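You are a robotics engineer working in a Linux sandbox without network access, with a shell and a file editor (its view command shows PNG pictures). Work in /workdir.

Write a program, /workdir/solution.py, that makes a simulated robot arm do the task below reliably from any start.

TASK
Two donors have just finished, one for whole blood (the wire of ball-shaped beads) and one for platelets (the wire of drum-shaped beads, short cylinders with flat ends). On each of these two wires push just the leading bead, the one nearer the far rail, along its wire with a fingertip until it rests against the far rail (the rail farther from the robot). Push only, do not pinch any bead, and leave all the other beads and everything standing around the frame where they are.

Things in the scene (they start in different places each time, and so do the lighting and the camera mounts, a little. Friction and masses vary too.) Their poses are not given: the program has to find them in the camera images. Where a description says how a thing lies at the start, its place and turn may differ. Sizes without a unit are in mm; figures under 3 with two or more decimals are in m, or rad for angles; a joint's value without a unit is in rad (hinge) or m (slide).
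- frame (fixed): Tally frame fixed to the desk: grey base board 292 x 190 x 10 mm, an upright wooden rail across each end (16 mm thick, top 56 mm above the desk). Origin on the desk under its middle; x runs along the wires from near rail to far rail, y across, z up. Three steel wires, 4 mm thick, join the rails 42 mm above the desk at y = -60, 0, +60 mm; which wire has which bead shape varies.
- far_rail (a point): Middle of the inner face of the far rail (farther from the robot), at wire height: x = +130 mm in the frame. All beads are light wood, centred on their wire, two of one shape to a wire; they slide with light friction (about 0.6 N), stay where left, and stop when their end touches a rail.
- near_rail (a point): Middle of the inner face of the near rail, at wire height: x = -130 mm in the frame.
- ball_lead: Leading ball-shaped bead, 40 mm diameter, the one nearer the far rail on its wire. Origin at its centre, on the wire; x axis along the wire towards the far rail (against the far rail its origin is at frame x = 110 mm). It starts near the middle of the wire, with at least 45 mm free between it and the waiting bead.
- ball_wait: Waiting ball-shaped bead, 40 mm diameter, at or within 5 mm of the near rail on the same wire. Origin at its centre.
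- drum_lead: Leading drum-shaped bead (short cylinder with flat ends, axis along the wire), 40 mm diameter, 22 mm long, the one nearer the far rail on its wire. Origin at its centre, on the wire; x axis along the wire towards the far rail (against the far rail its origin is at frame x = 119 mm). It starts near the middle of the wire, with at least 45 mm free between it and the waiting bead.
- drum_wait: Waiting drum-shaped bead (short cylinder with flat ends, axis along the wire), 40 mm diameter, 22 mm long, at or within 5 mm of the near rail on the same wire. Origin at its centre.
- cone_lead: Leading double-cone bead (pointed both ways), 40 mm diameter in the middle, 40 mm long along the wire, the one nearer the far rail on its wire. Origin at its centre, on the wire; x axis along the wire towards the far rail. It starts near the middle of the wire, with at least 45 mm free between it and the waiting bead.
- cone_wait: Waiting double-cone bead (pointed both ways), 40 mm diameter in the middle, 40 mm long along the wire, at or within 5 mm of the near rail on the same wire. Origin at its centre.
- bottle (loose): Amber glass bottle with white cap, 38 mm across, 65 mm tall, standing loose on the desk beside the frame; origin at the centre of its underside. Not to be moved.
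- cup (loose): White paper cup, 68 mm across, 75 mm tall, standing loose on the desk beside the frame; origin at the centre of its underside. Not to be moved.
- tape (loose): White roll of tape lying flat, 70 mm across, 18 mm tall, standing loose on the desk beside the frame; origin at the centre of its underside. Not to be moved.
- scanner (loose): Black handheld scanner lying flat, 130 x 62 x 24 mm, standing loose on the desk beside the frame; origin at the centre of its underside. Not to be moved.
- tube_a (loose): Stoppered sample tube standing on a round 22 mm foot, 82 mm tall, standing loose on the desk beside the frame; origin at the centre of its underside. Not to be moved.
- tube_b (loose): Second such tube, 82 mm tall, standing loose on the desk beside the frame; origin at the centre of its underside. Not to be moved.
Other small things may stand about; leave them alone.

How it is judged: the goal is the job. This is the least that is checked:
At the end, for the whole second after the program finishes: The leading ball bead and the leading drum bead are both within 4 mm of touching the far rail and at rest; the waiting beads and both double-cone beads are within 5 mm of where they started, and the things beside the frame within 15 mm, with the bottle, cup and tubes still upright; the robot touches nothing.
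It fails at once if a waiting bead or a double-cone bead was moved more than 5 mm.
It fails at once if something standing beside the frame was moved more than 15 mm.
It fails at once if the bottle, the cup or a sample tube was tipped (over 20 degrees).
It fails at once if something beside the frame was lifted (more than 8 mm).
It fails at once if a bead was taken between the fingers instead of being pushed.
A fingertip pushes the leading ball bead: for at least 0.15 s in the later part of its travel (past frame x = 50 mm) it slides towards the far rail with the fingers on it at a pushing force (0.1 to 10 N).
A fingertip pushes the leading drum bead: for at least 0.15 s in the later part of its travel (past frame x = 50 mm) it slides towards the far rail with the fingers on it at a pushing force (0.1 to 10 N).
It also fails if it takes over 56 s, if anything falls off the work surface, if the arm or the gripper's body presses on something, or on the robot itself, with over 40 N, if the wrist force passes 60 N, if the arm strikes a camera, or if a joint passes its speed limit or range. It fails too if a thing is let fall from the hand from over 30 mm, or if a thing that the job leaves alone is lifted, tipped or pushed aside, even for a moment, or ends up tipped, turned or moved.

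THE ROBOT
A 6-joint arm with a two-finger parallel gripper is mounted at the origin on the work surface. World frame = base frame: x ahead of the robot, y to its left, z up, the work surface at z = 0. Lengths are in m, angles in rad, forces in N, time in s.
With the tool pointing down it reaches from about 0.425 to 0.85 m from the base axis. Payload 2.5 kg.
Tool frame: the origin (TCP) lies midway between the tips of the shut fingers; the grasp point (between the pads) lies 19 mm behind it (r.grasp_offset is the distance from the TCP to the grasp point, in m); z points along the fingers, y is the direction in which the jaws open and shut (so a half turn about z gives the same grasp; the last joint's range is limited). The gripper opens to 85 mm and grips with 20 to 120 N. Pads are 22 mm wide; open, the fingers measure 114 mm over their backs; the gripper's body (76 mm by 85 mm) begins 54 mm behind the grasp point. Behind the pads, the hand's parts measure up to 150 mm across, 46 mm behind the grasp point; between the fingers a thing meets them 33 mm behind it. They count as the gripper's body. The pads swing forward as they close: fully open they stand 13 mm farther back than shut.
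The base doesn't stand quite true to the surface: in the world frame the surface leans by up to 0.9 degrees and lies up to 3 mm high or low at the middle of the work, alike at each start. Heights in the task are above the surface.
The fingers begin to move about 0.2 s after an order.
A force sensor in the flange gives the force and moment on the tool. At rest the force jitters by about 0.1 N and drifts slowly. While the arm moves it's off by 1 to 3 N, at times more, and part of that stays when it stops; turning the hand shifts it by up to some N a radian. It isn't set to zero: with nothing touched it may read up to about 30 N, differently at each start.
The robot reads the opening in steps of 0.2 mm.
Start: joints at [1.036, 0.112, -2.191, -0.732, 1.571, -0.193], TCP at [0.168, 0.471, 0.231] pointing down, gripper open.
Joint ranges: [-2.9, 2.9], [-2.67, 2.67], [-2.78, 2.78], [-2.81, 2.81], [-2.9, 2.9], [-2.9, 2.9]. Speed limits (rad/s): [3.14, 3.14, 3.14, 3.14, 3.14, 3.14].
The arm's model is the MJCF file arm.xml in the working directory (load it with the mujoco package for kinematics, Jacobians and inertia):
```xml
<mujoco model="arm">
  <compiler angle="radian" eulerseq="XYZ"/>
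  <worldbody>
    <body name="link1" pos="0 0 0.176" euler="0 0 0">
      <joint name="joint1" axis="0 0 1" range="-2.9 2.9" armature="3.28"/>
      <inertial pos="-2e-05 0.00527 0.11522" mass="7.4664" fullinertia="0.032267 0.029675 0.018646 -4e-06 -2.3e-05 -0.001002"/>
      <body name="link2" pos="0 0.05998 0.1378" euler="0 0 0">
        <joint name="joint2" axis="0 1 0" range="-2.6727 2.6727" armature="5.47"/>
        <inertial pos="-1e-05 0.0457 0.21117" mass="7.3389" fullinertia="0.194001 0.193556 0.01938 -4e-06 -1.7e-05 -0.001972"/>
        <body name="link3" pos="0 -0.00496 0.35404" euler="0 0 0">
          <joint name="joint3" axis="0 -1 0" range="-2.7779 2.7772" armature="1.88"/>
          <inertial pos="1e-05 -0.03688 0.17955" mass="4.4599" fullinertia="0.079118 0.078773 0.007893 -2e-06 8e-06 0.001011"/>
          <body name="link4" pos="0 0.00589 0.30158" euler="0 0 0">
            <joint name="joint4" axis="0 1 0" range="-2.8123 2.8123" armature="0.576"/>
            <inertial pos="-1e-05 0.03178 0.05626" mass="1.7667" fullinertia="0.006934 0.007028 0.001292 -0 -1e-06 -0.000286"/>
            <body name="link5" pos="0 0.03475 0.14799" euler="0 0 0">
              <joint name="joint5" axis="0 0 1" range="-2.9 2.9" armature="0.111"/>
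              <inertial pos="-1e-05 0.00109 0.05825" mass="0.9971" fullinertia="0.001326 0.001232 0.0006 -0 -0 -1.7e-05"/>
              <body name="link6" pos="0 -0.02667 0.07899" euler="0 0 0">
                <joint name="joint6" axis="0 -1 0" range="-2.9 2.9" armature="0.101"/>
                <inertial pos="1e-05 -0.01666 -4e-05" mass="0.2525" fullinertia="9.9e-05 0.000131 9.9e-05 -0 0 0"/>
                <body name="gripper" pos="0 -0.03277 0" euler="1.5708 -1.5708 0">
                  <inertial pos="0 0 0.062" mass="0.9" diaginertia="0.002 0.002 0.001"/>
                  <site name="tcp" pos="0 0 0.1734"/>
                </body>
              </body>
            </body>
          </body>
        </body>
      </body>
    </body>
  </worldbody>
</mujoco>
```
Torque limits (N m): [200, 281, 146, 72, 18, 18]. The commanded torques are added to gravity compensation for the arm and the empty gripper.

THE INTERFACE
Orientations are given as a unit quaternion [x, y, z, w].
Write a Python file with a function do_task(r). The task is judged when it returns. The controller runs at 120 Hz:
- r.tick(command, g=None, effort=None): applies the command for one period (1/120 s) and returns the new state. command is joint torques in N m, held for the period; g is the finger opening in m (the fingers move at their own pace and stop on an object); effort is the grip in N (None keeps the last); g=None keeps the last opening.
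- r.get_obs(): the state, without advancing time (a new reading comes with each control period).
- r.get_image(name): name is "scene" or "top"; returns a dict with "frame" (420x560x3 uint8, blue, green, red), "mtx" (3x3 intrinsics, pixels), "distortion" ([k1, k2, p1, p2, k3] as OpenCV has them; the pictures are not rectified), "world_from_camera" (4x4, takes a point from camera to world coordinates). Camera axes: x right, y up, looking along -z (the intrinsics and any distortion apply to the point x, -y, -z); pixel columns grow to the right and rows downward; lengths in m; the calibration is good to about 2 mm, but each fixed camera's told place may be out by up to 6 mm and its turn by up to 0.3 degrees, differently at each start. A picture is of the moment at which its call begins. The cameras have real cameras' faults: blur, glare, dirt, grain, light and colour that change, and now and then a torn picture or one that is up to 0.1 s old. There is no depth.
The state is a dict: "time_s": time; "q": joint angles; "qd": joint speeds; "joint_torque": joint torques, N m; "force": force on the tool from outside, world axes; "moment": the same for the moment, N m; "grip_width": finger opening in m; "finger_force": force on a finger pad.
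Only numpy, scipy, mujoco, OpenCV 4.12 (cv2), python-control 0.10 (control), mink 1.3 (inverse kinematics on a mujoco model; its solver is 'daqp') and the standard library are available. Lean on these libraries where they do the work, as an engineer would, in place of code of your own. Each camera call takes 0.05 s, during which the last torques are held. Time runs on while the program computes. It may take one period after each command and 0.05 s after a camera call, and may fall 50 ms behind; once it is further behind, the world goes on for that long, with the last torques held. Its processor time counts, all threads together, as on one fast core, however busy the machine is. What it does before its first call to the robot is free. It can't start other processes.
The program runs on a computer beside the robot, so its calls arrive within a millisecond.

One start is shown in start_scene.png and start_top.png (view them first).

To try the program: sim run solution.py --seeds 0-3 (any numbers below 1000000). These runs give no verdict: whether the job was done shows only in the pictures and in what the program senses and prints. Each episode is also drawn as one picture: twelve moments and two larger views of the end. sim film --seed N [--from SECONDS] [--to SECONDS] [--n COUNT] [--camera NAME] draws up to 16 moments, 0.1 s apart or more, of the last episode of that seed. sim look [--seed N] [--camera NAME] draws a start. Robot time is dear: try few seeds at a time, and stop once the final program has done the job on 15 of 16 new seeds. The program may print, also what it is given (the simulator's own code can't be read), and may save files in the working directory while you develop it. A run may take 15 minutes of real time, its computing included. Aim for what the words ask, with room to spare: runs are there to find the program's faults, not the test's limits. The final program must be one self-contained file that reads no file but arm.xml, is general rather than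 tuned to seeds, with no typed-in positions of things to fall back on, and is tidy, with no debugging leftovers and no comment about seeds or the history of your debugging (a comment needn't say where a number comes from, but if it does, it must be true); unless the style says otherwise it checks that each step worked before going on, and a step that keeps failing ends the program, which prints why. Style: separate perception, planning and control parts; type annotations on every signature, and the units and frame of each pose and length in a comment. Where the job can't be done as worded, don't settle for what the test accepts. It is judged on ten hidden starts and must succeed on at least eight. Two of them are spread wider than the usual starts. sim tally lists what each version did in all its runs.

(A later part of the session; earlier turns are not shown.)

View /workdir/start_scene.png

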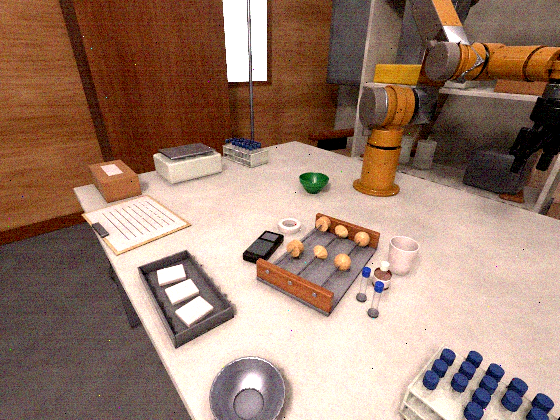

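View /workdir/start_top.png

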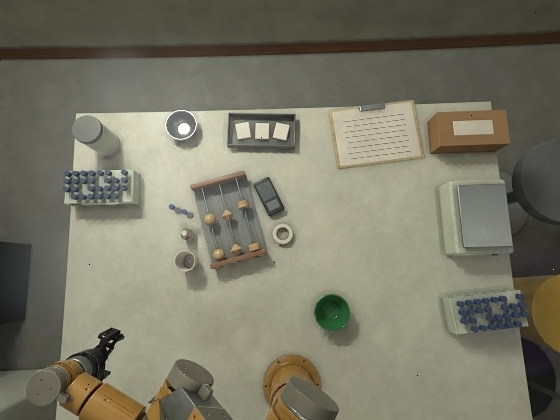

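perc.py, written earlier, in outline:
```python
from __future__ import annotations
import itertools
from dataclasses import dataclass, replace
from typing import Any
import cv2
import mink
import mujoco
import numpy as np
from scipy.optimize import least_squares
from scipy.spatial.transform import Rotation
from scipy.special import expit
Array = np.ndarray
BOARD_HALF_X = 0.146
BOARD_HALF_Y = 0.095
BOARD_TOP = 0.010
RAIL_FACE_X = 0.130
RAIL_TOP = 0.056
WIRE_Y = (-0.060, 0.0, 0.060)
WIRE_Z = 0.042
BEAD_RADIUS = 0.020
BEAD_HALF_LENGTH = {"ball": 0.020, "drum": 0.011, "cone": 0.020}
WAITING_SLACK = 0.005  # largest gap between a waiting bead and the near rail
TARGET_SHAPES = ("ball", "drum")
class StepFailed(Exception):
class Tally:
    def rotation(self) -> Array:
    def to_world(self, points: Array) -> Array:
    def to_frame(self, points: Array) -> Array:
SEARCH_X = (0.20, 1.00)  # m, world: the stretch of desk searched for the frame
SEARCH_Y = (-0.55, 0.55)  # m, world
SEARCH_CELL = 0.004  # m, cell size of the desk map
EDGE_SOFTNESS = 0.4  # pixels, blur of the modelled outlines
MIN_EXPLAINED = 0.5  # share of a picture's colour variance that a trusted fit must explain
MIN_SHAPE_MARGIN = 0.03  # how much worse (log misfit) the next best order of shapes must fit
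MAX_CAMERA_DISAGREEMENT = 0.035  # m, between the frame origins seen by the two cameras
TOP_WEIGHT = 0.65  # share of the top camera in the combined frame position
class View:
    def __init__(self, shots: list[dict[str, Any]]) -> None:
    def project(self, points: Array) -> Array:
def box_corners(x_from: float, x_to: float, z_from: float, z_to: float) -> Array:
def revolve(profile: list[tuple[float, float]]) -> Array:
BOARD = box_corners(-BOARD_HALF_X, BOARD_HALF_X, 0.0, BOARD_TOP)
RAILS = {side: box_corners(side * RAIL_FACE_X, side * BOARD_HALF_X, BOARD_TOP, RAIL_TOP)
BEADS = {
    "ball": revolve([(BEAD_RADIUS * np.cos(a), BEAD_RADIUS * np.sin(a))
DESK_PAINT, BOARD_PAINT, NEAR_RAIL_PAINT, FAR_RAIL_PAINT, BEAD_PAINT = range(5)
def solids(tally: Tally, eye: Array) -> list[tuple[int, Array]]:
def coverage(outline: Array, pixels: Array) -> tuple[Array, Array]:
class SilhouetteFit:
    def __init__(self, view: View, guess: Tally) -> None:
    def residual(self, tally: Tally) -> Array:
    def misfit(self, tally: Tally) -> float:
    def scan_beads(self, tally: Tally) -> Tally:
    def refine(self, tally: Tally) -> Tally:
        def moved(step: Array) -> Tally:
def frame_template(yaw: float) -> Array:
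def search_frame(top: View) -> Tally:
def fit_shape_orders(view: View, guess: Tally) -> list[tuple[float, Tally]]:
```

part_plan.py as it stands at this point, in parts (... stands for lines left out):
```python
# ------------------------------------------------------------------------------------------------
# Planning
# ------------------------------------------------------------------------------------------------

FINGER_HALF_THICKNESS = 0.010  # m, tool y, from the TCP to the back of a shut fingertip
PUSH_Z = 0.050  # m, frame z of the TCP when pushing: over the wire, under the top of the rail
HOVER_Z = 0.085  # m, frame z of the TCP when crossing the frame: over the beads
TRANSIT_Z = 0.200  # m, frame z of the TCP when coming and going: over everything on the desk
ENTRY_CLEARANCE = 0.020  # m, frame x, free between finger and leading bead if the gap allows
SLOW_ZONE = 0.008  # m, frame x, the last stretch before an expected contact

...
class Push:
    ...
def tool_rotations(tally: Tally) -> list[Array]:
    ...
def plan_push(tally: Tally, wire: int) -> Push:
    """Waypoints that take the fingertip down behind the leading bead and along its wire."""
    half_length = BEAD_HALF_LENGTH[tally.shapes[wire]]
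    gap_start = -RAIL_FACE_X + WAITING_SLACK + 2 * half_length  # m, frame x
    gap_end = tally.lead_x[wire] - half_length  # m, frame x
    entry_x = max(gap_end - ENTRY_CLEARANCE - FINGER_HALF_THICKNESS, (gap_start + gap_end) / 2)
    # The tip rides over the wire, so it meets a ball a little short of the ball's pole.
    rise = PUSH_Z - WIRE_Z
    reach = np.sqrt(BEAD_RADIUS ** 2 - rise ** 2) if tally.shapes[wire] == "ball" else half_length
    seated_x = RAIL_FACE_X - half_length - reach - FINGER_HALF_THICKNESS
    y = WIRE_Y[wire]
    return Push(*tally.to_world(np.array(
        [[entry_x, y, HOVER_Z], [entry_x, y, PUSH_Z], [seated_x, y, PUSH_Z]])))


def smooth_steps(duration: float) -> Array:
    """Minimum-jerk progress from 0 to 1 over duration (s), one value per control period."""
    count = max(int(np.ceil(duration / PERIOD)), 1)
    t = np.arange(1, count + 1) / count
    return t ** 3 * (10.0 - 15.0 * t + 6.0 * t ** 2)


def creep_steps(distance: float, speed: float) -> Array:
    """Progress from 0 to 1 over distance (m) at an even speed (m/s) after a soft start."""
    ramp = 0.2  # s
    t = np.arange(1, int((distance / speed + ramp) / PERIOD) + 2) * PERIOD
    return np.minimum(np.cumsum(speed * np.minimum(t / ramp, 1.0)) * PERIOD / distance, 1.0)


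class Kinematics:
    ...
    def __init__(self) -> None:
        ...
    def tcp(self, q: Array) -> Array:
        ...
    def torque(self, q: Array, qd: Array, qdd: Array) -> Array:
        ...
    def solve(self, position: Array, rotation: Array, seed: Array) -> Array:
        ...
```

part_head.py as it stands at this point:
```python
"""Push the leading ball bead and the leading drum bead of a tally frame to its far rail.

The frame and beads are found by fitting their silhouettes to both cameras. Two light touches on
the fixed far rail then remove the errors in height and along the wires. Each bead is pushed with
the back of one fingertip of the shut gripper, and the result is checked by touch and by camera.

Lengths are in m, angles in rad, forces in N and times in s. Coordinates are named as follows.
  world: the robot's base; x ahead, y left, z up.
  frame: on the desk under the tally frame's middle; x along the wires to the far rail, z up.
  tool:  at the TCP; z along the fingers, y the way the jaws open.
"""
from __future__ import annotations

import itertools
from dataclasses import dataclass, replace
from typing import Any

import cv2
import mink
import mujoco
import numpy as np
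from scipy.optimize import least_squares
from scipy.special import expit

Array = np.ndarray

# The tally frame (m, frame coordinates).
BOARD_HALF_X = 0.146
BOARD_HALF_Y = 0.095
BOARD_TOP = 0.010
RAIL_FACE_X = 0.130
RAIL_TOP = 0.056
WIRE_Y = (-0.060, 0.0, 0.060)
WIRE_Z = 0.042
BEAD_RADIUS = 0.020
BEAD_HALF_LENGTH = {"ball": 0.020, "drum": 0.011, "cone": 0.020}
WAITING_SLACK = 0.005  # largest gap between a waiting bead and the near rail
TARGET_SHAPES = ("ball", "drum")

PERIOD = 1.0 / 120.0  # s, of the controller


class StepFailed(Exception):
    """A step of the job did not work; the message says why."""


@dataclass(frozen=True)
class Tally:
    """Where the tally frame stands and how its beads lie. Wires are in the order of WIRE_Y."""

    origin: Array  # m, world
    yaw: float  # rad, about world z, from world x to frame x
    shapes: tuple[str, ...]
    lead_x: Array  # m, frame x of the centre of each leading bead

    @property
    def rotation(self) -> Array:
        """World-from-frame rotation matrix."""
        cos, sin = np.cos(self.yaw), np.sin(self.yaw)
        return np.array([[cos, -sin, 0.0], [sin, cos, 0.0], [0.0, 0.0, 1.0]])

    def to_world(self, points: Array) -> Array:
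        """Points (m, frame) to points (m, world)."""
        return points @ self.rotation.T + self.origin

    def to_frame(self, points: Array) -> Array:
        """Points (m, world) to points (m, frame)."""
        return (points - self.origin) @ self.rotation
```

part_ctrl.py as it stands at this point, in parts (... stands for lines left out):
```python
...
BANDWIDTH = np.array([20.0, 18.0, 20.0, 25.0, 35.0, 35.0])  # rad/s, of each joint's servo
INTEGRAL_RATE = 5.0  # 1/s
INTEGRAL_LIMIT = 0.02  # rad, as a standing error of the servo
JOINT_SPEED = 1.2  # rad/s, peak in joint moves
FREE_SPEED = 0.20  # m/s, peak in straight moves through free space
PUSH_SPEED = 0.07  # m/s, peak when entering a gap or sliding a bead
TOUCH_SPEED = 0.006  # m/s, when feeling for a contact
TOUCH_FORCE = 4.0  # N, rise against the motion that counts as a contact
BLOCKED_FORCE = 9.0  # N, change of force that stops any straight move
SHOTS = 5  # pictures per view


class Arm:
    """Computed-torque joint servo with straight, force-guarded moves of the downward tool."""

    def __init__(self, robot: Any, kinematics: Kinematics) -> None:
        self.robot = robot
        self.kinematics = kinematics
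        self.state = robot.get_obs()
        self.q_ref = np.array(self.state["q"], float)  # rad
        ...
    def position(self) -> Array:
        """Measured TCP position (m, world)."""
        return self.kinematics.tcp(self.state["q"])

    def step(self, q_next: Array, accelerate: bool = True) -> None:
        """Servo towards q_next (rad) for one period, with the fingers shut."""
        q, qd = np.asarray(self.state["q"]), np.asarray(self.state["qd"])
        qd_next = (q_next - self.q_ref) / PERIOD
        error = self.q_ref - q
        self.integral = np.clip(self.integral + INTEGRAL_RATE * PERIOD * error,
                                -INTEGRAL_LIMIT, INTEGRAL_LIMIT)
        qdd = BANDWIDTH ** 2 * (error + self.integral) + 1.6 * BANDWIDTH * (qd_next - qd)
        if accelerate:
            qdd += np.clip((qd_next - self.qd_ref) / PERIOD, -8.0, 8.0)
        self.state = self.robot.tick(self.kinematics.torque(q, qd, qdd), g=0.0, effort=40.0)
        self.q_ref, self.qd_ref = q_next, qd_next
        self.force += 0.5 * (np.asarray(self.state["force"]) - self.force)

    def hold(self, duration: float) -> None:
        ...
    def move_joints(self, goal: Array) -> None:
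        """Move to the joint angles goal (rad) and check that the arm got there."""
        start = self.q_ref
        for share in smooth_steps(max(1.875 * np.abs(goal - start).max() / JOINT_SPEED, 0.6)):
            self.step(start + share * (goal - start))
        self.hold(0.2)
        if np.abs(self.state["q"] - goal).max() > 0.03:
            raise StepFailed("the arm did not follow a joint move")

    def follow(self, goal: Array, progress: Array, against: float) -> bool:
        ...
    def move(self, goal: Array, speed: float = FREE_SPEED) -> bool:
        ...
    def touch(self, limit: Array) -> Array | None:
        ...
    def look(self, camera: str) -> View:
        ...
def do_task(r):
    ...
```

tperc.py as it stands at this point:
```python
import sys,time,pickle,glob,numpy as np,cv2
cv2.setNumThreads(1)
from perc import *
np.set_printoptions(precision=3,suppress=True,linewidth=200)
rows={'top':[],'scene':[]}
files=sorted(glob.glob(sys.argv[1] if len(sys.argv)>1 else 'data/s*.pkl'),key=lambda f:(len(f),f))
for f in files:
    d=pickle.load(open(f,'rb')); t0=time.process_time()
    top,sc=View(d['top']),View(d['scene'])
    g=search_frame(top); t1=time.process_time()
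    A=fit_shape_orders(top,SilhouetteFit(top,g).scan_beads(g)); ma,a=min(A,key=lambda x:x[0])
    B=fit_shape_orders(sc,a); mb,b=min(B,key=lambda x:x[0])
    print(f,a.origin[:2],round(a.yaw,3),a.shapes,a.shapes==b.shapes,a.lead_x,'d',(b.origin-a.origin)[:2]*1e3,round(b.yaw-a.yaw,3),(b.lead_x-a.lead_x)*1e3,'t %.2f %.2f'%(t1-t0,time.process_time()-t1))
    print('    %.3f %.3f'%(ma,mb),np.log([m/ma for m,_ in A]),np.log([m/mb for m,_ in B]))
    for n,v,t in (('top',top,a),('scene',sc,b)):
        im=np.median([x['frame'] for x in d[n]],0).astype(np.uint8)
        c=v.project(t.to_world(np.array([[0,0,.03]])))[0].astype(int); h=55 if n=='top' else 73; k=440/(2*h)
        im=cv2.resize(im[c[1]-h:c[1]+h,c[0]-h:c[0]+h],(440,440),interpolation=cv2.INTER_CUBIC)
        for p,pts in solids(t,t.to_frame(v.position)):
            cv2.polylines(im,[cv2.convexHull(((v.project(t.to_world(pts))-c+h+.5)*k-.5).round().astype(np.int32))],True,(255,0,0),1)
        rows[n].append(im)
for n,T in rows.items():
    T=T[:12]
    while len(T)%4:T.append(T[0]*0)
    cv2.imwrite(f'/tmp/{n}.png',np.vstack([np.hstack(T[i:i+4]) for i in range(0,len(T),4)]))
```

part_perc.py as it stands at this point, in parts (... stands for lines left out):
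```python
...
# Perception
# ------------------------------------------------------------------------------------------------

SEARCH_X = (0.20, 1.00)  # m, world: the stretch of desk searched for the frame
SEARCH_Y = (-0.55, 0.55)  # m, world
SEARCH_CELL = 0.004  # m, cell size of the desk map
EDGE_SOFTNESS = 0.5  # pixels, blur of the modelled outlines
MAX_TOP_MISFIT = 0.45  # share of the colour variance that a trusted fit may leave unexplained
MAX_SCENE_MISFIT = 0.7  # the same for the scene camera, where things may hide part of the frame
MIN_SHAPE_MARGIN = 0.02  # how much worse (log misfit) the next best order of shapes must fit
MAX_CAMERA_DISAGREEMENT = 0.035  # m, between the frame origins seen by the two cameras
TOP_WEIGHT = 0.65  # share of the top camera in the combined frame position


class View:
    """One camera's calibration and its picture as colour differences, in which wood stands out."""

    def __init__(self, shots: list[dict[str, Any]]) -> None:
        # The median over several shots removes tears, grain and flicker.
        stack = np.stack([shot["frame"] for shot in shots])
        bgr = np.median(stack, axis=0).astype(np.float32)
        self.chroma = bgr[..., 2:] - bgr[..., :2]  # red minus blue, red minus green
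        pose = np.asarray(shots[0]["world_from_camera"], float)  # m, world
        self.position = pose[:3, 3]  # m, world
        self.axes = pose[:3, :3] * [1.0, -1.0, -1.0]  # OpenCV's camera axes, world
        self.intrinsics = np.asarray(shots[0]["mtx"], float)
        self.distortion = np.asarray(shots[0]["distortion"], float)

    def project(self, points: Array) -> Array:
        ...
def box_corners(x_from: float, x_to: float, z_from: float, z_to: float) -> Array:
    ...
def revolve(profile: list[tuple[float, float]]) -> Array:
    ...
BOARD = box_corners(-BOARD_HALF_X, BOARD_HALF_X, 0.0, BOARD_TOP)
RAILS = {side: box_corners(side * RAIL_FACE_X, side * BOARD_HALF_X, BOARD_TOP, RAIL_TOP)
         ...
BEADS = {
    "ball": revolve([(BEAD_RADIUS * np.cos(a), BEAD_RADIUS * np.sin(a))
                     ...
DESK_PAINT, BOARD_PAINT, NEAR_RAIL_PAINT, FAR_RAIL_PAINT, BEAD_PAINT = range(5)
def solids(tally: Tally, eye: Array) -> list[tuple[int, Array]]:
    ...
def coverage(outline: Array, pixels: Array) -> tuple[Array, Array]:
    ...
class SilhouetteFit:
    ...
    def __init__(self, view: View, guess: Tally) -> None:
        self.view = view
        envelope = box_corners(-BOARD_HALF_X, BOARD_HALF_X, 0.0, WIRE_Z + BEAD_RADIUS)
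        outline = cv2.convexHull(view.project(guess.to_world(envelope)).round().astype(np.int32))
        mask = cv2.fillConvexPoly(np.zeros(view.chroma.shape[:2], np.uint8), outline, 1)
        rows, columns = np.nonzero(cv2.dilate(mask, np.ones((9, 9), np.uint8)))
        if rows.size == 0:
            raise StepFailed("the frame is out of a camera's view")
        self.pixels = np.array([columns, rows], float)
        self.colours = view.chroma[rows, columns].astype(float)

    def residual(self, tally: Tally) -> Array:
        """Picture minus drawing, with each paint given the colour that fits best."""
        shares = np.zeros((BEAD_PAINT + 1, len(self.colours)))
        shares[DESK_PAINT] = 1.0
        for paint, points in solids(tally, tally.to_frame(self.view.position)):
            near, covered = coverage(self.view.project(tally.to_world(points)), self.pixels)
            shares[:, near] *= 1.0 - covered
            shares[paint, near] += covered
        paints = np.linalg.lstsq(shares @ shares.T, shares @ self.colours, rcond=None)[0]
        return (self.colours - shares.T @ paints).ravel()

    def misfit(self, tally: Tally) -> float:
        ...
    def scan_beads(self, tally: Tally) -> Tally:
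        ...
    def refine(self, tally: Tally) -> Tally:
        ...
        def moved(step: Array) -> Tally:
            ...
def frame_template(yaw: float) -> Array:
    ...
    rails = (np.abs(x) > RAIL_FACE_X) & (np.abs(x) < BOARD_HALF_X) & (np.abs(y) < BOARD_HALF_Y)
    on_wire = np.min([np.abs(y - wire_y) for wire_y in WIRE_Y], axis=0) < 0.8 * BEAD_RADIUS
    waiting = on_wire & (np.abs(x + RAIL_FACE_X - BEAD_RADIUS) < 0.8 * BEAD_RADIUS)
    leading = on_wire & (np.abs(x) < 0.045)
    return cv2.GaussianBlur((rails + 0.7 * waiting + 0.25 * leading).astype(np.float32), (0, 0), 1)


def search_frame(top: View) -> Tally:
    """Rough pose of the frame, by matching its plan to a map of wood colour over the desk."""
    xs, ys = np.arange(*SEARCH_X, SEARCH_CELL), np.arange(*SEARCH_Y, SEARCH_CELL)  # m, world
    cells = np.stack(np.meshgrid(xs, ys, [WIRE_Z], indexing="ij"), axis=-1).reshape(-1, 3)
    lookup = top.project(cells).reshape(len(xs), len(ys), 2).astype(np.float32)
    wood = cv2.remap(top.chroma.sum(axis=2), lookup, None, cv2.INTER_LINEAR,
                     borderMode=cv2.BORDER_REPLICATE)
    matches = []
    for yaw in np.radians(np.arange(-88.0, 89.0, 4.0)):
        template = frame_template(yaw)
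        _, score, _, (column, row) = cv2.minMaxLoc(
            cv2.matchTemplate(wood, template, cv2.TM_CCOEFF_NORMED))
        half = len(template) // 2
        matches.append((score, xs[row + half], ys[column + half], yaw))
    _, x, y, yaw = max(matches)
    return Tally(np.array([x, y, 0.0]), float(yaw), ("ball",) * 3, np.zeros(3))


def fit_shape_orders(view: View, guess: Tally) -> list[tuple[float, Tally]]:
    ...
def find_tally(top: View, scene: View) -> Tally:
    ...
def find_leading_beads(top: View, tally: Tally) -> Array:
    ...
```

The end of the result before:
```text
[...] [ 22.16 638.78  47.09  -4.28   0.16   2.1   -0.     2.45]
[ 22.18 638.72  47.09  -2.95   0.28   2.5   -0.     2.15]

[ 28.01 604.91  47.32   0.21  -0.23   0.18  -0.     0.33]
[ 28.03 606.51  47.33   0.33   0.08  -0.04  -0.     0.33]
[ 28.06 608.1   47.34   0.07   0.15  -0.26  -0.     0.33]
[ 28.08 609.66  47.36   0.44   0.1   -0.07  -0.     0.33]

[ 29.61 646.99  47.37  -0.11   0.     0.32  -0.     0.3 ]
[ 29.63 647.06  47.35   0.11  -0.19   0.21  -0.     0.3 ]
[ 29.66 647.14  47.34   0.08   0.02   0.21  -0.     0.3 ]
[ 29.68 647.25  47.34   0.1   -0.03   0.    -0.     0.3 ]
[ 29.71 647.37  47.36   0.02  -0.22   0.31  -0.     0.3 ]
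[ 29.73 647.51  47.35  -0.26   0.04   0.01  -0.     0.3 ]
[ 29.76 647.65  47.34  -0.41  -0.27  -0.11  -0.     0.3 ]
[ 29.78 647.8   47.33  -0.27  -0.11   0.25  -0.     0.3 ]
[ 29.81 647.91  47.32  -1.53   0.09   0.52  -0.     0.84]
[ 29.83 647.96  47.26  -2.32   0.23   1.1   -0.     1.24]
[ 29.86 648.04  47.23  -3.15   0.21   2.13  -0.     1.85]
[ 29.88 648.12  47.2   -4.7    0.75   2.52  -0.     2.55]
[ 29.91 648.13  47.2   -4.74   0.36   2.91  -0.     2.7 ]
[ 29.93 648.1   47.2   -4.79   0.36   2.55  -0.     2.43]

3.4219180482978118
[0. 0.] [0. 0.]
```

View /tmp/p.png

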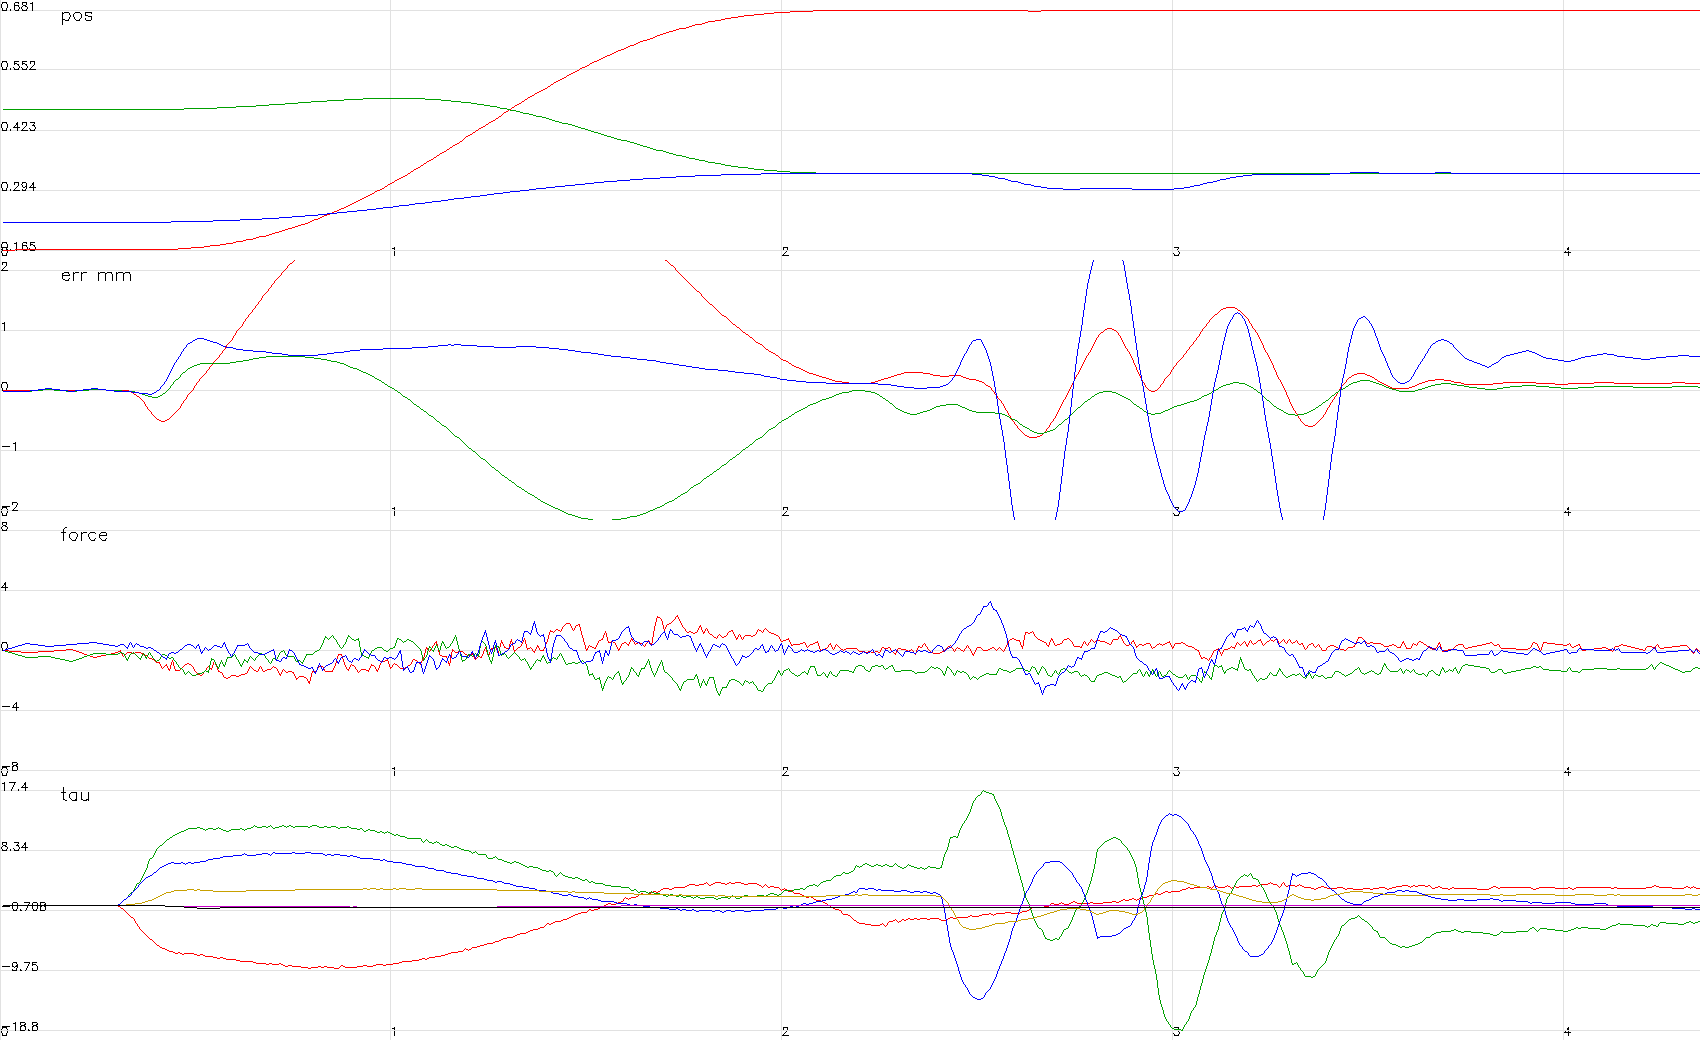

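```bash
cd /workdir; python - <<'E'
s=open('part_plan.py').read()
a=s.index('FINGER_HALF_THICKNESS ='); b=s.index('@dataclass')
s=s[:a]+'''TIP_HALF_THICKNESS = 0.007  # m, tool y, from the TCP to the back of a shut finger's very tip
BACK_HALF_THICKNESS = 0.014  # m, tool y, the same from about 7 mm above the tip
PUSH_Z = 0.050  # m, frame z of the TCP when pushing: just over the wire
RAIL_TOUCH_Z = 0.052  # m, frame z of the TCP at which only the very tip meets the rail's face
HOVER_Z = 0.080  # m, frame z of the TCP when crossing the frame: over the beads
TRANSIT_Z = 0.200  # m, frame z of the TCP when coming and going: over the things on the desk
ENTRY_CLEARANCE = 0.015  # m, frame x, free between finger and leading bead if the gap allows
ACCELERATION = 0.5  # m/s^2, peak in straight moves


'''+s[b:]
a=s.index('    gap_start ='); b=s.index('    y = WIRE_Y[wire]')
s=s[:a]+'''    gap_start = -RAIL_FACE_X + WAITING_SLACK / 2 + 2 * half_length  # m, frame x
    gap_end = tally.lead_x[wire] - half_length  # m, frame x
    entry_x = max(gap_end - ENTRY_CLEARANCE - BACK_HALF_THICKNESS, (gap_start + gap_end) / 2)
    # A ball meets the very tip, a little above its pole; a drum's flat end meets the finger's back.
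    if tally.shapes[wire] == "ball":
        stand_off = np.sqrt(BEAD_RADIUS ** 2 - (PUSH_Z - WIRE_Z) ** 2) + TIP_HALF_THICKNESS
    else:
        stand_off = half_length + BACK_HALF_THICKNESS
    seated_x = RAIL_FACE_X - half_length - stand_off  # m, frame x
'''+s[b:]
s=s.replace('''def creep_steps''','''def glide_steps(distance: float, speed: float) -> Array:
    """Minimum-jerk progress over distance (m) within a peak speed (m/s) and ACCELERATION."""
    return smooth_steps(max(1.875 * distance / speed, np.sqrt(5.77 * distance / ACCELERATION), 0.4))


def creep_steps''')
s=s.rstrip()+'''


def plan_arrival(kinematics: Kinematics, tally: Tally, q: Array) -> tuple[Array, Array]:
    """Joint angles (rad) and world-from-tool rotation high over the far rail, coming from q."""
    over_rail = tally.to_world(np.array([RAIL_FACE_X, 0.0, TRANSIT_Z]))  # m, world
    options = []
    for rotation in tool_rotations(tally):
        with suppress(StepFailed):
            options.append((kinematics.solve(over_rail, rotation, q), rotation))
    if not options:
        raise StepFailed("the far rail is out of reach")
    return min(options, key=lambda option: abs(option[0][5]))  # most room in the last joint


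'''
open('part_plan.py','w').write(s)
s=open('part_head.py').read()
s=s.replace("import itertools\n","import itertools\nfrom contextlib import suppress\n")
open('part_head.py','w').write(s)
E
cat > part_ctrl.py <<'E'
# ------------------------------------------------------------------------------------------------
# Control
# ------------------------------------------------------------------------------------------------

BANDWIDTH = np.array([20.0, 18.0, 20.0, 25.0, 35.0, 35.0])  # rad/s, of each joint's servo
DAMPING_RATIO = 0.8
INTEGRAL_RATE = 5.0  # 1/s
INTEGRAL_LIMIT = 0.02  # rad, as a standing error of the servo
JOINT_SPEED = 1.3  # rad/s, peak in joint moves
FREE_SPEED = 0.25  # m/s, peak in straight moves through free space
PUSH_SPEED = 0.09  # m/s, peak when entering a gap or sliding a bead
TOUCH_SPEED = 0.007  # m/s, when feeling for a contact
GRIP_EFFORT = 40.0  # N, keeps the empty fingers shut
TOUCH_FORCE = 1.2  # N, finger force that counts as a firm contact
BLOCKED_FINGER_FORCE = 3.0  # N, finger force that stops a move
BLOCKED_WRIST_FORCE = 9.0  # N, rise of wrist force against the motion that stops a move
SHOTS = 5  # pictures per view


class Arm:
    """Computed-torque joint servo with straight, force-guarded moves of the downward tool."""

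    def __init__(self, robot: Any, kinematics: Kinematics) -> None:
        self.robot = robot
        self.kinematics = kinematics
        self.state = robot.get_obs()
        self.home = np.array(self.state["q"], float)  # rad, clear of both cameras' views
        self.q_ref = self.home  # rad
        self.qd_ref = np.zeros(6)  # rad/s
        self.integral = np.zeros(6)  # rad
        self.wrist_force = np.array(self.state["force"], float)  # N, world, low-passed
        self.finger_force = 0.0  # N, low-passed
        self.rotation = np.eye(3)  # world-from-tool, kept in straight moves

    @property
    def position(self) -> Array:
        """Measured TCP position (m, world)."""
        return self.kinematics.tcp(self.state["q"])

    @property
    def setpoint(self) -> Array:
        """Commanded TCP position (m, world)."""
        return self.kinematics.tcp(self.q_ref)

    def step(self, q_next: Array) -> None:
        """Servo towards q_next (rad) for one period, with the fingers shut."""
        q, qd = np.asarray(self.state["q"]), np.asarray(self.state["qd"])
        qd_next = (q_next - self.q_ref) / PERIOD
        error = self.q_ref - q
        self.integral = np.clip(self.integral + INTEGRAL_RATE * PERIOD * error,
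                                -INTEGRAL_LIMIT, INTEGRAL_LIMIT)
        qdd = ((qd_next - self.qd_ref) / PERIOD + BANDWIDTH ** 2 * (error + self.integral)
               + 2 * DAMPING_RATIO * BANDWIDTH * (qd_next - qd))
        self.state = self.robot.tick(self.kinematics.torque(q, qd, qdd), g=0.0, effort=GRIP_EFFORT)
        self.q_ref, self.qd_ref = q_next, qd_next
        self.wrist_force += 0.5 * (self.state["force"] - self.wrist_force)
        self.finger_force += 0.5 * (self.state["finger_force"] - self.finger_force)

    def hold(self, duration: float) -> None:
        """Stop and stand still for duration (s)."""
        self.qd_ref = np.zeros(6)
        for _ in range(round(duration / PERIOD)):
            self.step(self.q_ref)

    def move_joints(self, goal: Array) -> None:
        """Move to the joint angles goal (rad) and check that the arm got there."""
        start = self.q_ref
        for share in smooth_steps(max(1.875 * np.abs(goal - start).max() / JOINT_SPEED, 0.6)):
            self.step(start + share * (goal - start))
        self.hold(0.2)
        if np.abs(self.state["q"] - goal).max() > 0.03:
            raise StepFailed("the arm did not follow a joint move")

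    def follow(self, goal: Array, progress: Array, finger_limit: float) -> bool:
        """Go straight to goal (m, world). False if finger_limit (N) or the wrist stopped it."""
        start = self.setpoint
        direction = (goal - start) / max(np.linalg.norm(goal - start), 1e-9)
        tare = self.wrist_force.copy()
        for share in progress:
            point = start + share * (goal - start)  # m, world
            self.step(self.kinematics.solve(point, self.rotation, self.q_ref))
            if (self.finger_force > finger_limit
                    or (tare - self.wrist_force) @ direction > BLOCKED_WRIST_FORCE):
                self.qd_ref = np.zeros(6)
                return False
        return True

    def move(self, goal: Array, speed: float = FREE_SPEED,
             finger_limit: float = BLOCKED_FINGER_FORCE) -> None:
        """Go straight to goal (m, world) at a peak speed (m/s); back off and fail if blocked."""
        start = self.setpoint
        distance = np.linalg.norm(goal - start)
        if not self.follow(goal, glide_steps(distance, speed), finger_limit):
            blocked_at = self.position
            self.back_off((start - goal) / distance * 0.004)
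            raise StepFailed(f"the fingers were blocked at {blocked_at.round(3)}")
        self.hold(0.05)

    def back_off(self, offset: Array) -> None:
        """Move by offset (m, world) away from whatever the fingers may be touching."""
        self.follow(self.setpoint + offset, glide_steps(np.linalg.norm(offset), FREE_SPEED), np.inf)

    def touch(self, limit: Array, retreat: float) -> Array:
        """Creep towards limit (m, world) until contact, then go back by retreat (m).

        Returns the TCP position (m, world) at the contact.
        """
        way = limit - self.setpoint  # m, world
        distance = np.linalg.norm(way)
        untouched = self.follow(limit, creep_steps(distance, TOUCH_SPEED), TOUCH_FORCE)
        contact = self.position
        self.back_off(-way / distance * retreat)
        if untouched:
            raise StepFailed(f"the fingertip met nothing on its way to {limit.round(3)}")
        return contact

    def go_home(self) -> None:
        """Rise straight up from the frame and return to the start pose."""
        if not np.array_equal(self.q_ref, self.home):
            self.back_off(np.array([0.0, 0.0, TRANSIT_Z - self.setpoint[2]]))
            self.move_joints(self.home)
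            self.q_ref = self.home

    def look(self, camera: str) -> View:
        """Take pictures with the named camera, the arm resting on its gravity compensation."""
        shots = []
        self.integral = np.zeros(6)
        for _ in range(SHOTS):
            self.state = self.robot.tick(np.zeros(6), g=0.0, effort=GRIP_EFFORT)
            shots.append(self.robot.get_image(camera))
        return View(shots)


# ------------------------------------------------------------------------------------------------
# The job
# ------------------------------------------------------------------------------------------------

ATTEMPTS = 3  # per step
LAST_START = 39.0  # s, after which there is no time for another trip to the frame
HEIGHT_DOUBT = 0.011  # m, frame z, searched either side of the expected top of the rail
LENGTH_DOUBT = 0.016  # m, frame x, searched either side of the expected face of the rail
CENTRED_ON_RAIL = 0.011  # m, frame x, largest error at which the tip lands well on the rail
SEATING_DOUBT = 0.006  # m, frame x, searched either side of where a push should end
FELT_TOLERANCE = 0.0035  # m, frame x, for a push to have ended at the rail, by touch
SEEN_TOLERANCE = 0.008  # m, frame x, for a bead to be at the rail, by camera


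def retry(step: Callable[[], Result]) -> Result:
    """Run a step, again if it fails, and pass on its last failure."""
    for _ in range(ATTEMPTS - 1):
        try:
            return step()
        except StepFailed as failure:
            print(f"Trying again: {failure}.")
    return step()


def register_on_rail(arm: Arm, tally: Tally) -> Tally:
    """Correct the frame's height and its place along the wires by touching the far rail."""
    middle_x = (RAIL_FACE_X + BOARD_HALF_X) / 2  # m, frame x, the middle of the rail's top
    face_x = RAIL_FACE_X - TIP_HALF_THICKNESS  # m, frame x of the TCP touching the rail's face
    above_z = RAIL_TOP + HEIGHT_DOUBT  # m, frame z

    def at(x: float, z: float) -> Array:
        """Point (m, world) over the middle wire at x, z (m, frame)."""
        return tally.to_world(np.array([x, 0.0, z]))

    for _ in range(ATTEMPTS):
        arm.move(at(middle_x, above_z))
        contact = arm.touch(at(middle_x, RAIL_TOP - HEIGHT_DOUBT), HEIGHT_DOUBT)
        height_error = tally.to_frame(contact)[2] - RAIL_TOP  # m, frame z
        tally = replace(tally, origin=tally.to_world(np.array([0.0, 0.0, height_error])))

        arm.move(at(face_x - LENGTH_DOUBT, above_z))
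        arm.move(at(face_x - LENGTH_DOUBT, RAIL_TOUCH_Z), PUSH_SPEED, TOUCH_FORCE)
        contact = arm.touch(at(face_x + LENGTH_DOUBT, RAIL_TOUCH_Z), 0.012)
        length_error = tally.to_frame(contact)[0] - face_x  # m, frame x
        tally = replace(tally, origin=tally.to_world(np.array([length_error, 0.0, 0.0])))
        arm.back_off(np.array([0.0, 0.0, HOVER_Z - RAIL_TOUCH_Z]))
        print(f"Touched the far rail {1e3 * height_error:+.1f} mm higher and "
              f"{1e3 * length_error:+.1f} mm farther than expected.")
        if abs(length_error) < CENTRED_ON_RAIL:
            return tally
    raise StepFailed("the touches on the far rail do not agree")


def push_bead(arm: Arm, tally: Tally, wire: int) -> None:
    """Slide one leading bead to the far rail, feel that it is there, and rise clear."""
    push = plan_push(tally, wire)
    along = tally.rotation[:, 0]
    arm.move(push.hover)
    arm.move(push.entry, PUSH_SPEED, TOUCH_FORCE)
    arm.move(push.seated - SEATING_DOUBT * along, PUSH_SPEED)
    contact = arm.touch(push.seated + SEATING_DOUBT * along, 0.008)
    arm.back_off(np.array([0.0, 0.0, HOVER_Z - PUSH_Z]))
    shortfall = (push.seated - contact) @ along  # m, frame x
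    print(f"The {tally.shapes[wire]} bead stopped {1e3 * shortfall:+.1f} mm before its goal.")
    if shortfall > FELT_TOLERANCE:
        raise StepFailed(f"the {tally.shapes[wire]} bead stopped short of the far rail")


def run_job(arm: Arm) -> None:
    """Find the beads, then push and check until both are felt and seen at the far rail."""
    seen = retry(lambda: find_tally(arm.look("top"), arm.look("scene")))
    print(f"Frame at {seen.origin[:2].round(3)} m, turned {seen.yaw:.2f} rad; "
          f"{', '.join(seen.shapes)} leading at {seen.lead_x.round(3)} m.")
    targets = [seen.shapes.index(shape) for shape in TARGET_SHAPES]
    goal_x = RAIL_FACE_X - np.array([BEAD_HALF_LENGTH[shape] for shape in seen.shapes])  # m, frame
    registered: Tally | None = None
    seated: set[int] = set()
    for _ in range(ATTEMPTS):
        q_arrival, arm.rotation = plan_arrival(arm.kinematics, seen, arm.home)
        arm.move_joints(q_arrival)
        if arm.state["grip_width"] > 0.002:
            raise StepFailed("the fingers did not shut")
        try:
            registered = registered or register_on_rail(arm, seen)
            for wire in targets:
                if wire not in seated:
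                    push_bead(arm, replace(registered, lead_x=seen.lead_x), wire)
                    seated.add(wire)
        except StepFailed as failure:
            print(f"Going back for another look: {failure}.")
        arm.go_home()

        seen = replace(seen, lead_x=retry(lambda: find_leading_beads(arm.look("top"), seen)))
        seated = {wire for wire in seated if goal_x[wire] - seen.lead_x[wire] < SEEN_TOLERANCE}
        print(f"Leading beads now seen at {seen.lead_x.round(3)} m.")
        if len(seated) == len(targets):
            return
        if arm.robot.get_obs()["time_s"] > LAST_START:
            break
    missing = " and ".join(seen.shapes[wire] for wire in targets if wire not in seated)
    raise StepFailed(f"could not bring the {missing} bead to the far rail")


def do_task(r: Any) -> None:
    """Entry point: do the job with the robot interface r, or print why it could not be done."""
    arm = Arm(r, Kinematics())
    try:
        run_job(arm)
        print("Done: both beads rest against the far rail.")
    except StepFailed as failure:
        print(f"Stopped: {failure}.")
E
sed -i 's/^from typing import Any/from typing import Any, Callable, TypeVar/; s/^Array = np.ndarray/&\nResult = TypeVar("Result")/' part_head.py
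cat > build.sh <<'E'
cat part_head.py part_perc.py part_plan.py part_ctrl.py > solution.py
cat solution.py part_log.py > dev.py
cat part_head.py part_perc.py > perc.py
E
sh build.sh
cat > stress.py <<'E'
import sys,pickle,glob,numpy as np,cv2
cv2.setNumThreads(1)
from perc import *
from multiprocessing import Pool
def deg(d,kind,rng,c0):
    out=[]
    H,W=420,560; yy,xx=np.mgrid[:H,:W]; p=c0+rng.normal(0,20,2); g=np.exp(-((xx-p[0])**2+(yy-p[1])**2)/2/30**2)[...,None]
    cast=rng.uniform(.8,1.2,3)
    for s in d:
        f=s['frame'].astype(np.float32)
        if kind=='bright': f=f*1.35
        if kind=='dark': f=f*.3+rng.normal(0,5,f.shape)
        if kind=='blur': f=cv2.GaussianBlur(f,(0,0),1.5)
        if kind=='glare': f=f+130*g
        if kind=='dirt': f=f*(1-.7*g)
        if kind=='cast': f=f*cast
        out.append(dict(s,frame=f.clip(0,255).astype(np.uint8)))
    return out
def run(f):
    d=pickle.load(open(f,'rb')); t=find_tally(View(d['top']),View(d['scene'])); rng=np.random.default_rng(sum(map(ord,f))); o=[f]
    g=search_frame(View(d['scene'])); o.append('scenesearch %.0f %.2f'%(1e3*np.linalg.norm(g.origin-t.origin),g.yaw-t.yaw))
    for k in ('bright','dark','blur','glare','dirt','cast'):
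        V=[View(deg(d[c],k,rng,View(d[c]).project(t.origin[None])[0])) for c in ('top','scene')]
        try:
            u=find_tally(*V); o.append(f"{k}:{'ok' if u.shapes==t.shapes else 'WRONG'} {1e3*np.linalg.norm(u.origin-t.origin):.0f}/{1e3*np.abs(u.lead_x-t.lead_x).max():.0f}")
        except StepFailed as e: o.append(f'{k}:FAIL {e}')
    return ' | '.join(o)
with Pool(4) as p:
    for r in p.imap(run,sorted(glob.glob('data/s*.pkl'))): print(r)
E
OMP_NUM_THREADS=1 OPENBLAS_NUM_THREADS=1 python stress.py
```

```text
data/s0.pkl | scenesearch 24 -0.03 | bright:ok 0/0 | dark:ok 0/0 | blur:ok 1/0 | glare:ok 1/2 | dirt:ok 0/1 | cast:ok 0/0
data/s1.pkl | scenesearch 10 -0.01 | bright:ok 1/2 | dark:ok 0/1 | blur:ok 0/0 | glare:ok 1/1 | dirt:ok 0/1 | cast:ok 1/1
data/s10.pkl | scenesearch 13 0.00 | bright:ok 0/1 | dark:ok 0/1 | blur:ok 1/0 | glare:ok 0/2 | dirt:ok 0/1 | cast:ok 1/2
data/s11.pkl | scenesearch 21 0.03 | bright:FAIL the bead shapes cannot be told apart | dark:FAIL the top camera shows no tally frame (misfit 0.50) | blur:ok 0/1 | glare:FAIL the bead shapes cannot be told apart | dirt:ok 1/106 | cast:ok 1/4
data/s2.pkl | scenesearch 10 -0.02 | bright:ok 1/0 | dark:ok 0/1 | blur:ok 0/0 | glare:ok 0/1 | dirt:ok 0/1 | cast:ok 0/0
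data/s3.pkl | scenesearch 5 0.00 | bright:ok 0/0 | dark:FAIL the top camera shows no tally frame (misfit 0.47) | blur:ok 0/0 | glare:ok 0/4 | dirt:ok 0/1 | cast:ok 3/1
data/s4.pkl | scenesearch 15 -0.01 | bright:ok 0/0 | dark:ok 0/1 | blur:ok 1/0 | glare:ok 1/1 | dirt:ok 0/1 | cast:ok 0/0
data/s5.pkl | scenesearch 7 0.04 | bright:ok 1/1 | dark:ok 0/1 | blur:ok 1/0 | glare:ok 1/1 | dirt:ok 0/0 | cast:ok 0/0
data/s6.pkl | scenesearch 18 -0.04 | bright:ok 1/0 | dark:ok 0/1 | blur:ok 1/0 | glare:ok 1/0 | dirt:ok 1/1 | cast:ok 1/0
data/s7.pkl | scenesearch 11 0.00 | bright:ok 1/1 | dark:FAIL the top camera shows no tally frame (misfit 0.50) | blur:ok 0/0 | glare:ok 0/5 | dirt:ok 0/1 | cast:ok 2/2
data/s8.pkl | scenesearch 2 -0.02 | bright:ok 1/0 | dark:FAIL the top camera shows no tally frame (misfit 0.51) | blur:ok 0/0 | glare:ok 1/0 | dirt:ok 0/1 | cast:ok 2/1
data/s9.pkl | scenesearch 16 -0.03 | bright:ok 3/2 | dark:ok 0/1 | blur:ok 1/0 | glare:FAIL the bead shapes cannot be told apart | dirt:WRONG 1/1 | cast:ok 2/1
```

```bash
cd /workdir; python - <<'E'
s=open('part_perc.py').read()
a=s.index('MAX_TOP_MISFIT ='); b=s.index('class View')
s=s[:a]+'''CLIPPED_WEIGHT = 0.3  # weight of missing colour in a pixel whose red is overexposed
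MAX_MISFIT = 0.7  # share of the colour variance that a trusted fit may leave unexplained
MIN_SHAPE_MARGIN = 0.02  # how much worse (log misfit) the next best order of shapes must fit
MAX_CAMERA_DISAGREEMENT = 0.035  # m, between the frame origins seen by the two cameras
CAMERA_WEIGHTS = {"top": 0.65, "scene": 0.35}  # shares in the combined pose of the frame


'''+s[b:]
s=s.replace("def __init__(self, shots: list[dict[str, Any]]) -> None:\n","def __init__(self, camera: str, shots: list[dict[str, Any]]) -> None:\n        self.weight = CAMERA_WEIGHTS[camera]\n")
s=s.replace("red minus green\n","red minus green\n        self.clipped = bgr[..., 2] > 248.0\n")
s=s.replace('''        self.colours = view.chroma[rows, columns].astype(float)
''','''        self.colours = view.chroma[rows, columns].astype(float)
        self.weights = np.where(view.clipped[rows, columns], CLIPPED_WEIGHT, 1.0)
''')
s=s.replace('''        paints = np.linalg.lstsq(shares @ shares.T, shares @ self.colours, rcond=None)[0]
        return (self.colours - shares.T @ paints).ravel()
''','''        weighted = shares * self.weights
        paints = np.linalg.lstsq(weighted @ shares.T, weighted @ self.colours, rcond=None)[0]
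        excess = self.colours - shares.T @ paints
        # Overexposure can wash colour out of a pixel but cannot add any.
        return np.where(excess < 0.0, excess * self.weights[:, None], excess).ravel()
''')
a=s.index('def search_frame')
s=s[:a]+'''def search_frame(view: View) -> tuple[float, Tally]:
    """Match score and rough pose of the frame, from a map of wood colour over the desk."""
    xs, ys = np.arange(*SEARCH_X, SEARCH_CELL), np.arange(*SEARCH_Y, SEARCH_CELL)  # m, world
    cells = np.stack(np.meshgrid(xs, ys, [WIRE_Z], indexing="ij"), axis=-1).reshape(-1, 3)
    lookup = view.project(cells).reshape(len(xs), len(ys), 2).astype(np.float32)
    wood = cv2.remap(view.chroma.sum(axis=2), lookup, None, cv2.INTER_LINEAR,
                     borderMode=cv2.BORDER_REPLICATE)
    matches = []
    for yaw in np.radians(np.arange(-88.0, 89.0, 4.0)):
        template = frame_template(yaw)
        _, score, _, (column, row) = cv2.minMaxLoc(
            cv2.matchTemplate(wood, template, cv2.TM_CCOEFF_NORMED))
        half = len(template) // 2
        matches.append((score, xs[row + half], ys[column + half], yaw))
    score, x, y, yaw = max(matches)
    return score, Tally(np.array([x, y, 0.0]), float(yaw), ("ball",) * 3, np.zeros(3))


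def fit_tally(views: list[View], guess: Tally, orders: list[tuple[str, ...]]) -> Tally:
    """Fit the frame near guess to each view, and combine the views that show it clearly.

    orders lists the ways in which the shapes may be shared out among the wires.
    """
    sightings = []
    for view in views:
        fit = SilhouetteFit(view, guess)
        rough = fit.refine(fit.scan_beads(guess))
        fit = SilhouetteFit(view, rough)
        rough = fit.scan_beads(rough)
        tallies = [fit.refine(replace(rough, shapes=order)) for order in orders]
        if (min(map(fit.misfit, tallies)) < MAX_MISFIT
                and np.linalg.norm(rough.origin - guess.origin) < MAX_CAMERA_DISAGREEMENT):
            sightings.append((fit, tallies))
    if not sightings:
        raise StepFailed("neither camera shows the tally frame clearly")

    scores = sum(np.log([fit.misfit(tally) for tally in tallies]) for fit, tallies in sightings)
    best = int(np.argmin(scores))
    if np.any(np.delete(scores, best) < scores[best] + MIN_SHAPE_MARGIN):
        raise StepFailed("the bead shapes cannot be told apart")
    chosen = [(fit, tallies[best]) for fit, tallies in sightings]

    def joint_misfit(lead_x: Array) -> float:
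        """How badly bead places (m, frame x) suit all the views together."""
        return sum(np.log(fit.misfit(replace(tally, lead_x=lead_x))) for fit, tally in chosen)

    # A bead may be hidden from one camera, so each bead's place can come from either.
    places = itertools.product(*np.transpose([tally.lead_x for _, tally in chosen]))
    weights = [fit.view.weight for fit, _ in chosen]
    return Tally(origin=np.average([tally.origin for _, tally in chosen], axis=0, weights=weights),
                 yaw=float(np.average([tally.yaw for _, tally in chosen], weights=weights)),
                 shapes=orders[best], lead_x=min(map(np.array, places), key=joint_misfit))


def find_tally(views: list[View]) -> Tally:
    """Find the frame, the shape on each wire and the leading beads."""
    _, guess = max(map(search_frame, views), key=lambda match: match[0])
    return fit_tally(views, guess, list(itertools.permutations(BEAD_HALF_LENGTH)))


'''
open('part_perc.py','w').write(s)
s=open('part_ctrl.py').read()
a=s.index('    def look('); b=s.index('# -----',a)
s=s[:a]+'''    def look(self) -> list[View]:
        """Take pictures with both cameras, the arm resting on its gravity compensation."""
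        shots: dict[str, list[dict[str, Any]]] = {camera: [] for camera in CAMERA_WEIGHTS}
        self.integral = np.zeros(6)
        for _, camera in itertools.product(range(SHOTS), shots):
            self.state = self.robot.tick(np.zeros(6), g=0.0, effort=GRIP_EFFORT)
            shots[camera].append(self.robot.get_image(camera))
        return [View(camera, pictures) for camera, pictures in shots.items()]


'''+s[b:]
s=s.replace('find_tally(arm.look("top"), arm.look("scene"))','find_tally(arm.look())').replace('replace(seen, lead_x=retry(lambda: find_leading_beads(arm.look("top"), seen)))','retry(lambda: fit_tally(arm.look(), seen, [seen.shapes]))')
open('part_ctrl.py','w').write(s)
s=open('stress.py').read()
s=s.replace("find_tally(View(d['top']),View(d['scene']))","find_tally([View(c,d[c]) for c in d])").replace("    g=search_frame(View(d['scene'])); o.append('scenesearch %.0f %.2f'%(1e3*np.linalg.norm(g.origin-t.origin),g.yaw-t.yaw))\n","    o.append(''.join(x[0] for x in t.shapes)+' %.2f %.2f m%.3f'%(*[search_frame(View(c,d[c]))[0] for c in d],perc.MM))\n").replace("View(deg(d[c],k,rng,View(d[c])","View(c,deg(d[c],k,rng,View(c,d[c])").replace("find_tally(*V)","find_tally(V)").replace("max():.0f}","max():.0f} m{perc.MM:.2f}").replace("from perc import *","from perc import *\nimport perc\nperc.CLIPPED_WEIGHT=float(sys.argv[1])")
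open('stress.py','w').write(s)
E
echo "sed -i 's/^    best = int(np.argmin(scores))/&; globals()[\"MM\"]=np.sort(np.r_[scores,9])[1]-scores.min()/' perc.py" >> build.sh; sh build.sh; export OMP_NUM_THREADS=1 OPENBLAS_NUM_THREADS=1; python stress.py 0.3; for w in 1 0.1; do python stress.py $w | grep -E 's(9|11|5).pkl'; done
```

```text
data/s0.pkl | cbd 0.80 0.61 m0.440 | bright:ok 0/0 m0.41 | dark:ok 0/1 m0.08 | blur:ok 1/1 m0.27 | glare:ok 0/1 m0.24 | dirt:ok 0/1 m0.23 | cast:ok 0/0 m0.44
data/s1.pkl | dcb 0.82 0.66 m0.374 | bright:ok 0/0 m0.26 | dark:ok 0/1 m0.08 | blur:ok 0/0 m0.25 | glare:ok 0/0 m0.23 | dirt:ok 0/1 m0.27 | cast:ok 1/1 m0.13
data/s10.pkl | dbc 0.77 0.63 m0.537 | bright:ok 0/0 m0.40 | dark:ok 0/2 m0.10 | blur:ok 1/0 m0.34 | glare:ok 0/0 m0.35 | dirt:ok 0/1 m0.16 | cast:ok 1/2 m0.14
data/s11.pkl | bcd 0.80 0.54 m0.106 | bright:ok 3/2 m0.03 | dark:ok 0/2 m0.03 | blur:ok 0/3 m0.05 | glare:FAIL the bead shapes cannot be told apart | dirt:ok 0/2 m0.09 | cast:ok 1/1 m0.04
data/s2.pkl | dbc 0.80 0.64 m0.469 | bright:ok 0/0 m0.45 | dark:ok 0/2 m0.09 | blur:ok 0/0 m0.33 | glare:ok 0/0 m0.38 | dirt:ok 0/1 m0.17 | cast:ok 0/0 m0.42
data/s3.pkl | bdc 0.77 0.60 m0.510 | bright:ok 0/0 m0.45 | dark:ok 0/1 m0.11 | blur:ok 0/0 m0.33 | glare:ok 0/0 m0.43 | dirt:ok 0/1 m0.23 | cast:ok 3/1 m0.15
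data/s4.pkl | dcb 0.68 0.65 m0.274 | bright:ok 0/0 m0.28 | dark:ok 0/1 m0.05 | blur:ok 1/0 m0.16 | glare:ok 0/0 m0.23 | dirt:ok 0/1 m0.13 | cast:ok 0/0 m0.25
data/s5.pkl | cbd 0.80 0.55 m0.317 | bright:ok 0/1 m0.19 | dark:ok 0/1 m0.06 | blur:ok 1/0 m0.19 | glare:ok 0/0 m0.14 | dirt:ok 1/0 m0.12 | cast:ok 0/0 m0.38
data/s6.pkl | dbc 0.76 0.60 m0.516 | bright:ok 0/0 m0.51 | dark:ok 0/1 m0.10 | blur:ok 1/0 m0.38 | glare:ok 0/0 m0.45 | dirt:ok 0/2 m0.17 | cast:ok 1/0 m0.34
data/s7.pkl | bdc 0.74 0.52 m0.535 | bright:ok 0/0 m0.52 | dark:ok 0/1 m0.10 | blur:ok 0/0 m0.38 | glare:ok 0/0 m0.47 | dirt:ok 0/1 m0.21 | cast:ok 2/2 m0.20
data/s8.pkl | dbc 0.75 0.62 m0.615 | bright:ok 0/0 m0.53 | dark:ok 1/1 m0.08 | blur:ok 0/0 m0.39 | glare:ok 0/0 m0.51 | dirt:ok 1/1 m0.10 | cast:ok 2/1 m0.42
data/s9.pkl | cbd 0.84 0.62 m0.237 | bright:ok 3/3 m0.06 | dark:ok 1/2 m0.05 | blur:ok 1/1 m0.12 | glare:FAIL the bead shapes cannot be told apart | dirt:WRONG 1/2 m0.03 | cast:ok 1/1 m0.10
data/s11.pkl | bcd 0.80 0.54 m0.081 | bright:ok 1/2 m0.04 | dark:ok 0/0 m0.03 | blur:ok 0/1 m0.04 | glare:FAIL the bead shapes cannot be told apart | dirt:ok 1/3 m0.09 | cast:ok 1/2 m0.03
data/s5.pkl | cbd 0.80 0.55 m0.316 | bright:ok 1/1 m0.08 | dark:ok 0/1 m0.06 | blur:ok 1/0 m0.19 | glare:ok 1/1 m0.06 | dirt:ok 0/0 m0.12 | cast:ok 0/0 m0.37
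data/s9.pkl | cbd 0.84 0.62 m0.157 | bright:ok 3/2 m0.04 | dark:ok 0/2 m0.05 | blur:ok 1/0 m0.11 | glare:FAIL the bead shapes cannot be told apart | dirt:WRONG 1/1 m0.03 | cast:ok 2/3 m0.04
data/s11.pkl | bcd 0.80 0.54 m0.137 | bright:FAIL the bead shapes cannot be told apart | dark:ok 1/1 m0.03 | blur:ok 0/2 m0.06 | glare:FAIL the bead shapes cannot be told apart | dirt:ok 1/1 m0.09 | cast:ok 1/1 m0.04
data/s5.pkl | cbd 0.80 0.55 m0.317 | bright:ok 0/0 m0.21 | dark:ok 0/1 m0.06 | blur:ok 1/0 m0.19 | glare:ok 1/0 m0.15 | dirt:ok 1/0 m0.12 | cast:ok 0/0 m0.37
data/s9.pkl | cbd 0.84 0.62 m0.259 | bright:ok 1/2 m0.11 | dark:ok 1/2 m0.05 | blur:ok 1/1 m0.13 | glare:ok 1/3 m0.03 | dirt:WRONG 1/2 m0.03 | cast:ok 0/1 m0.19
```

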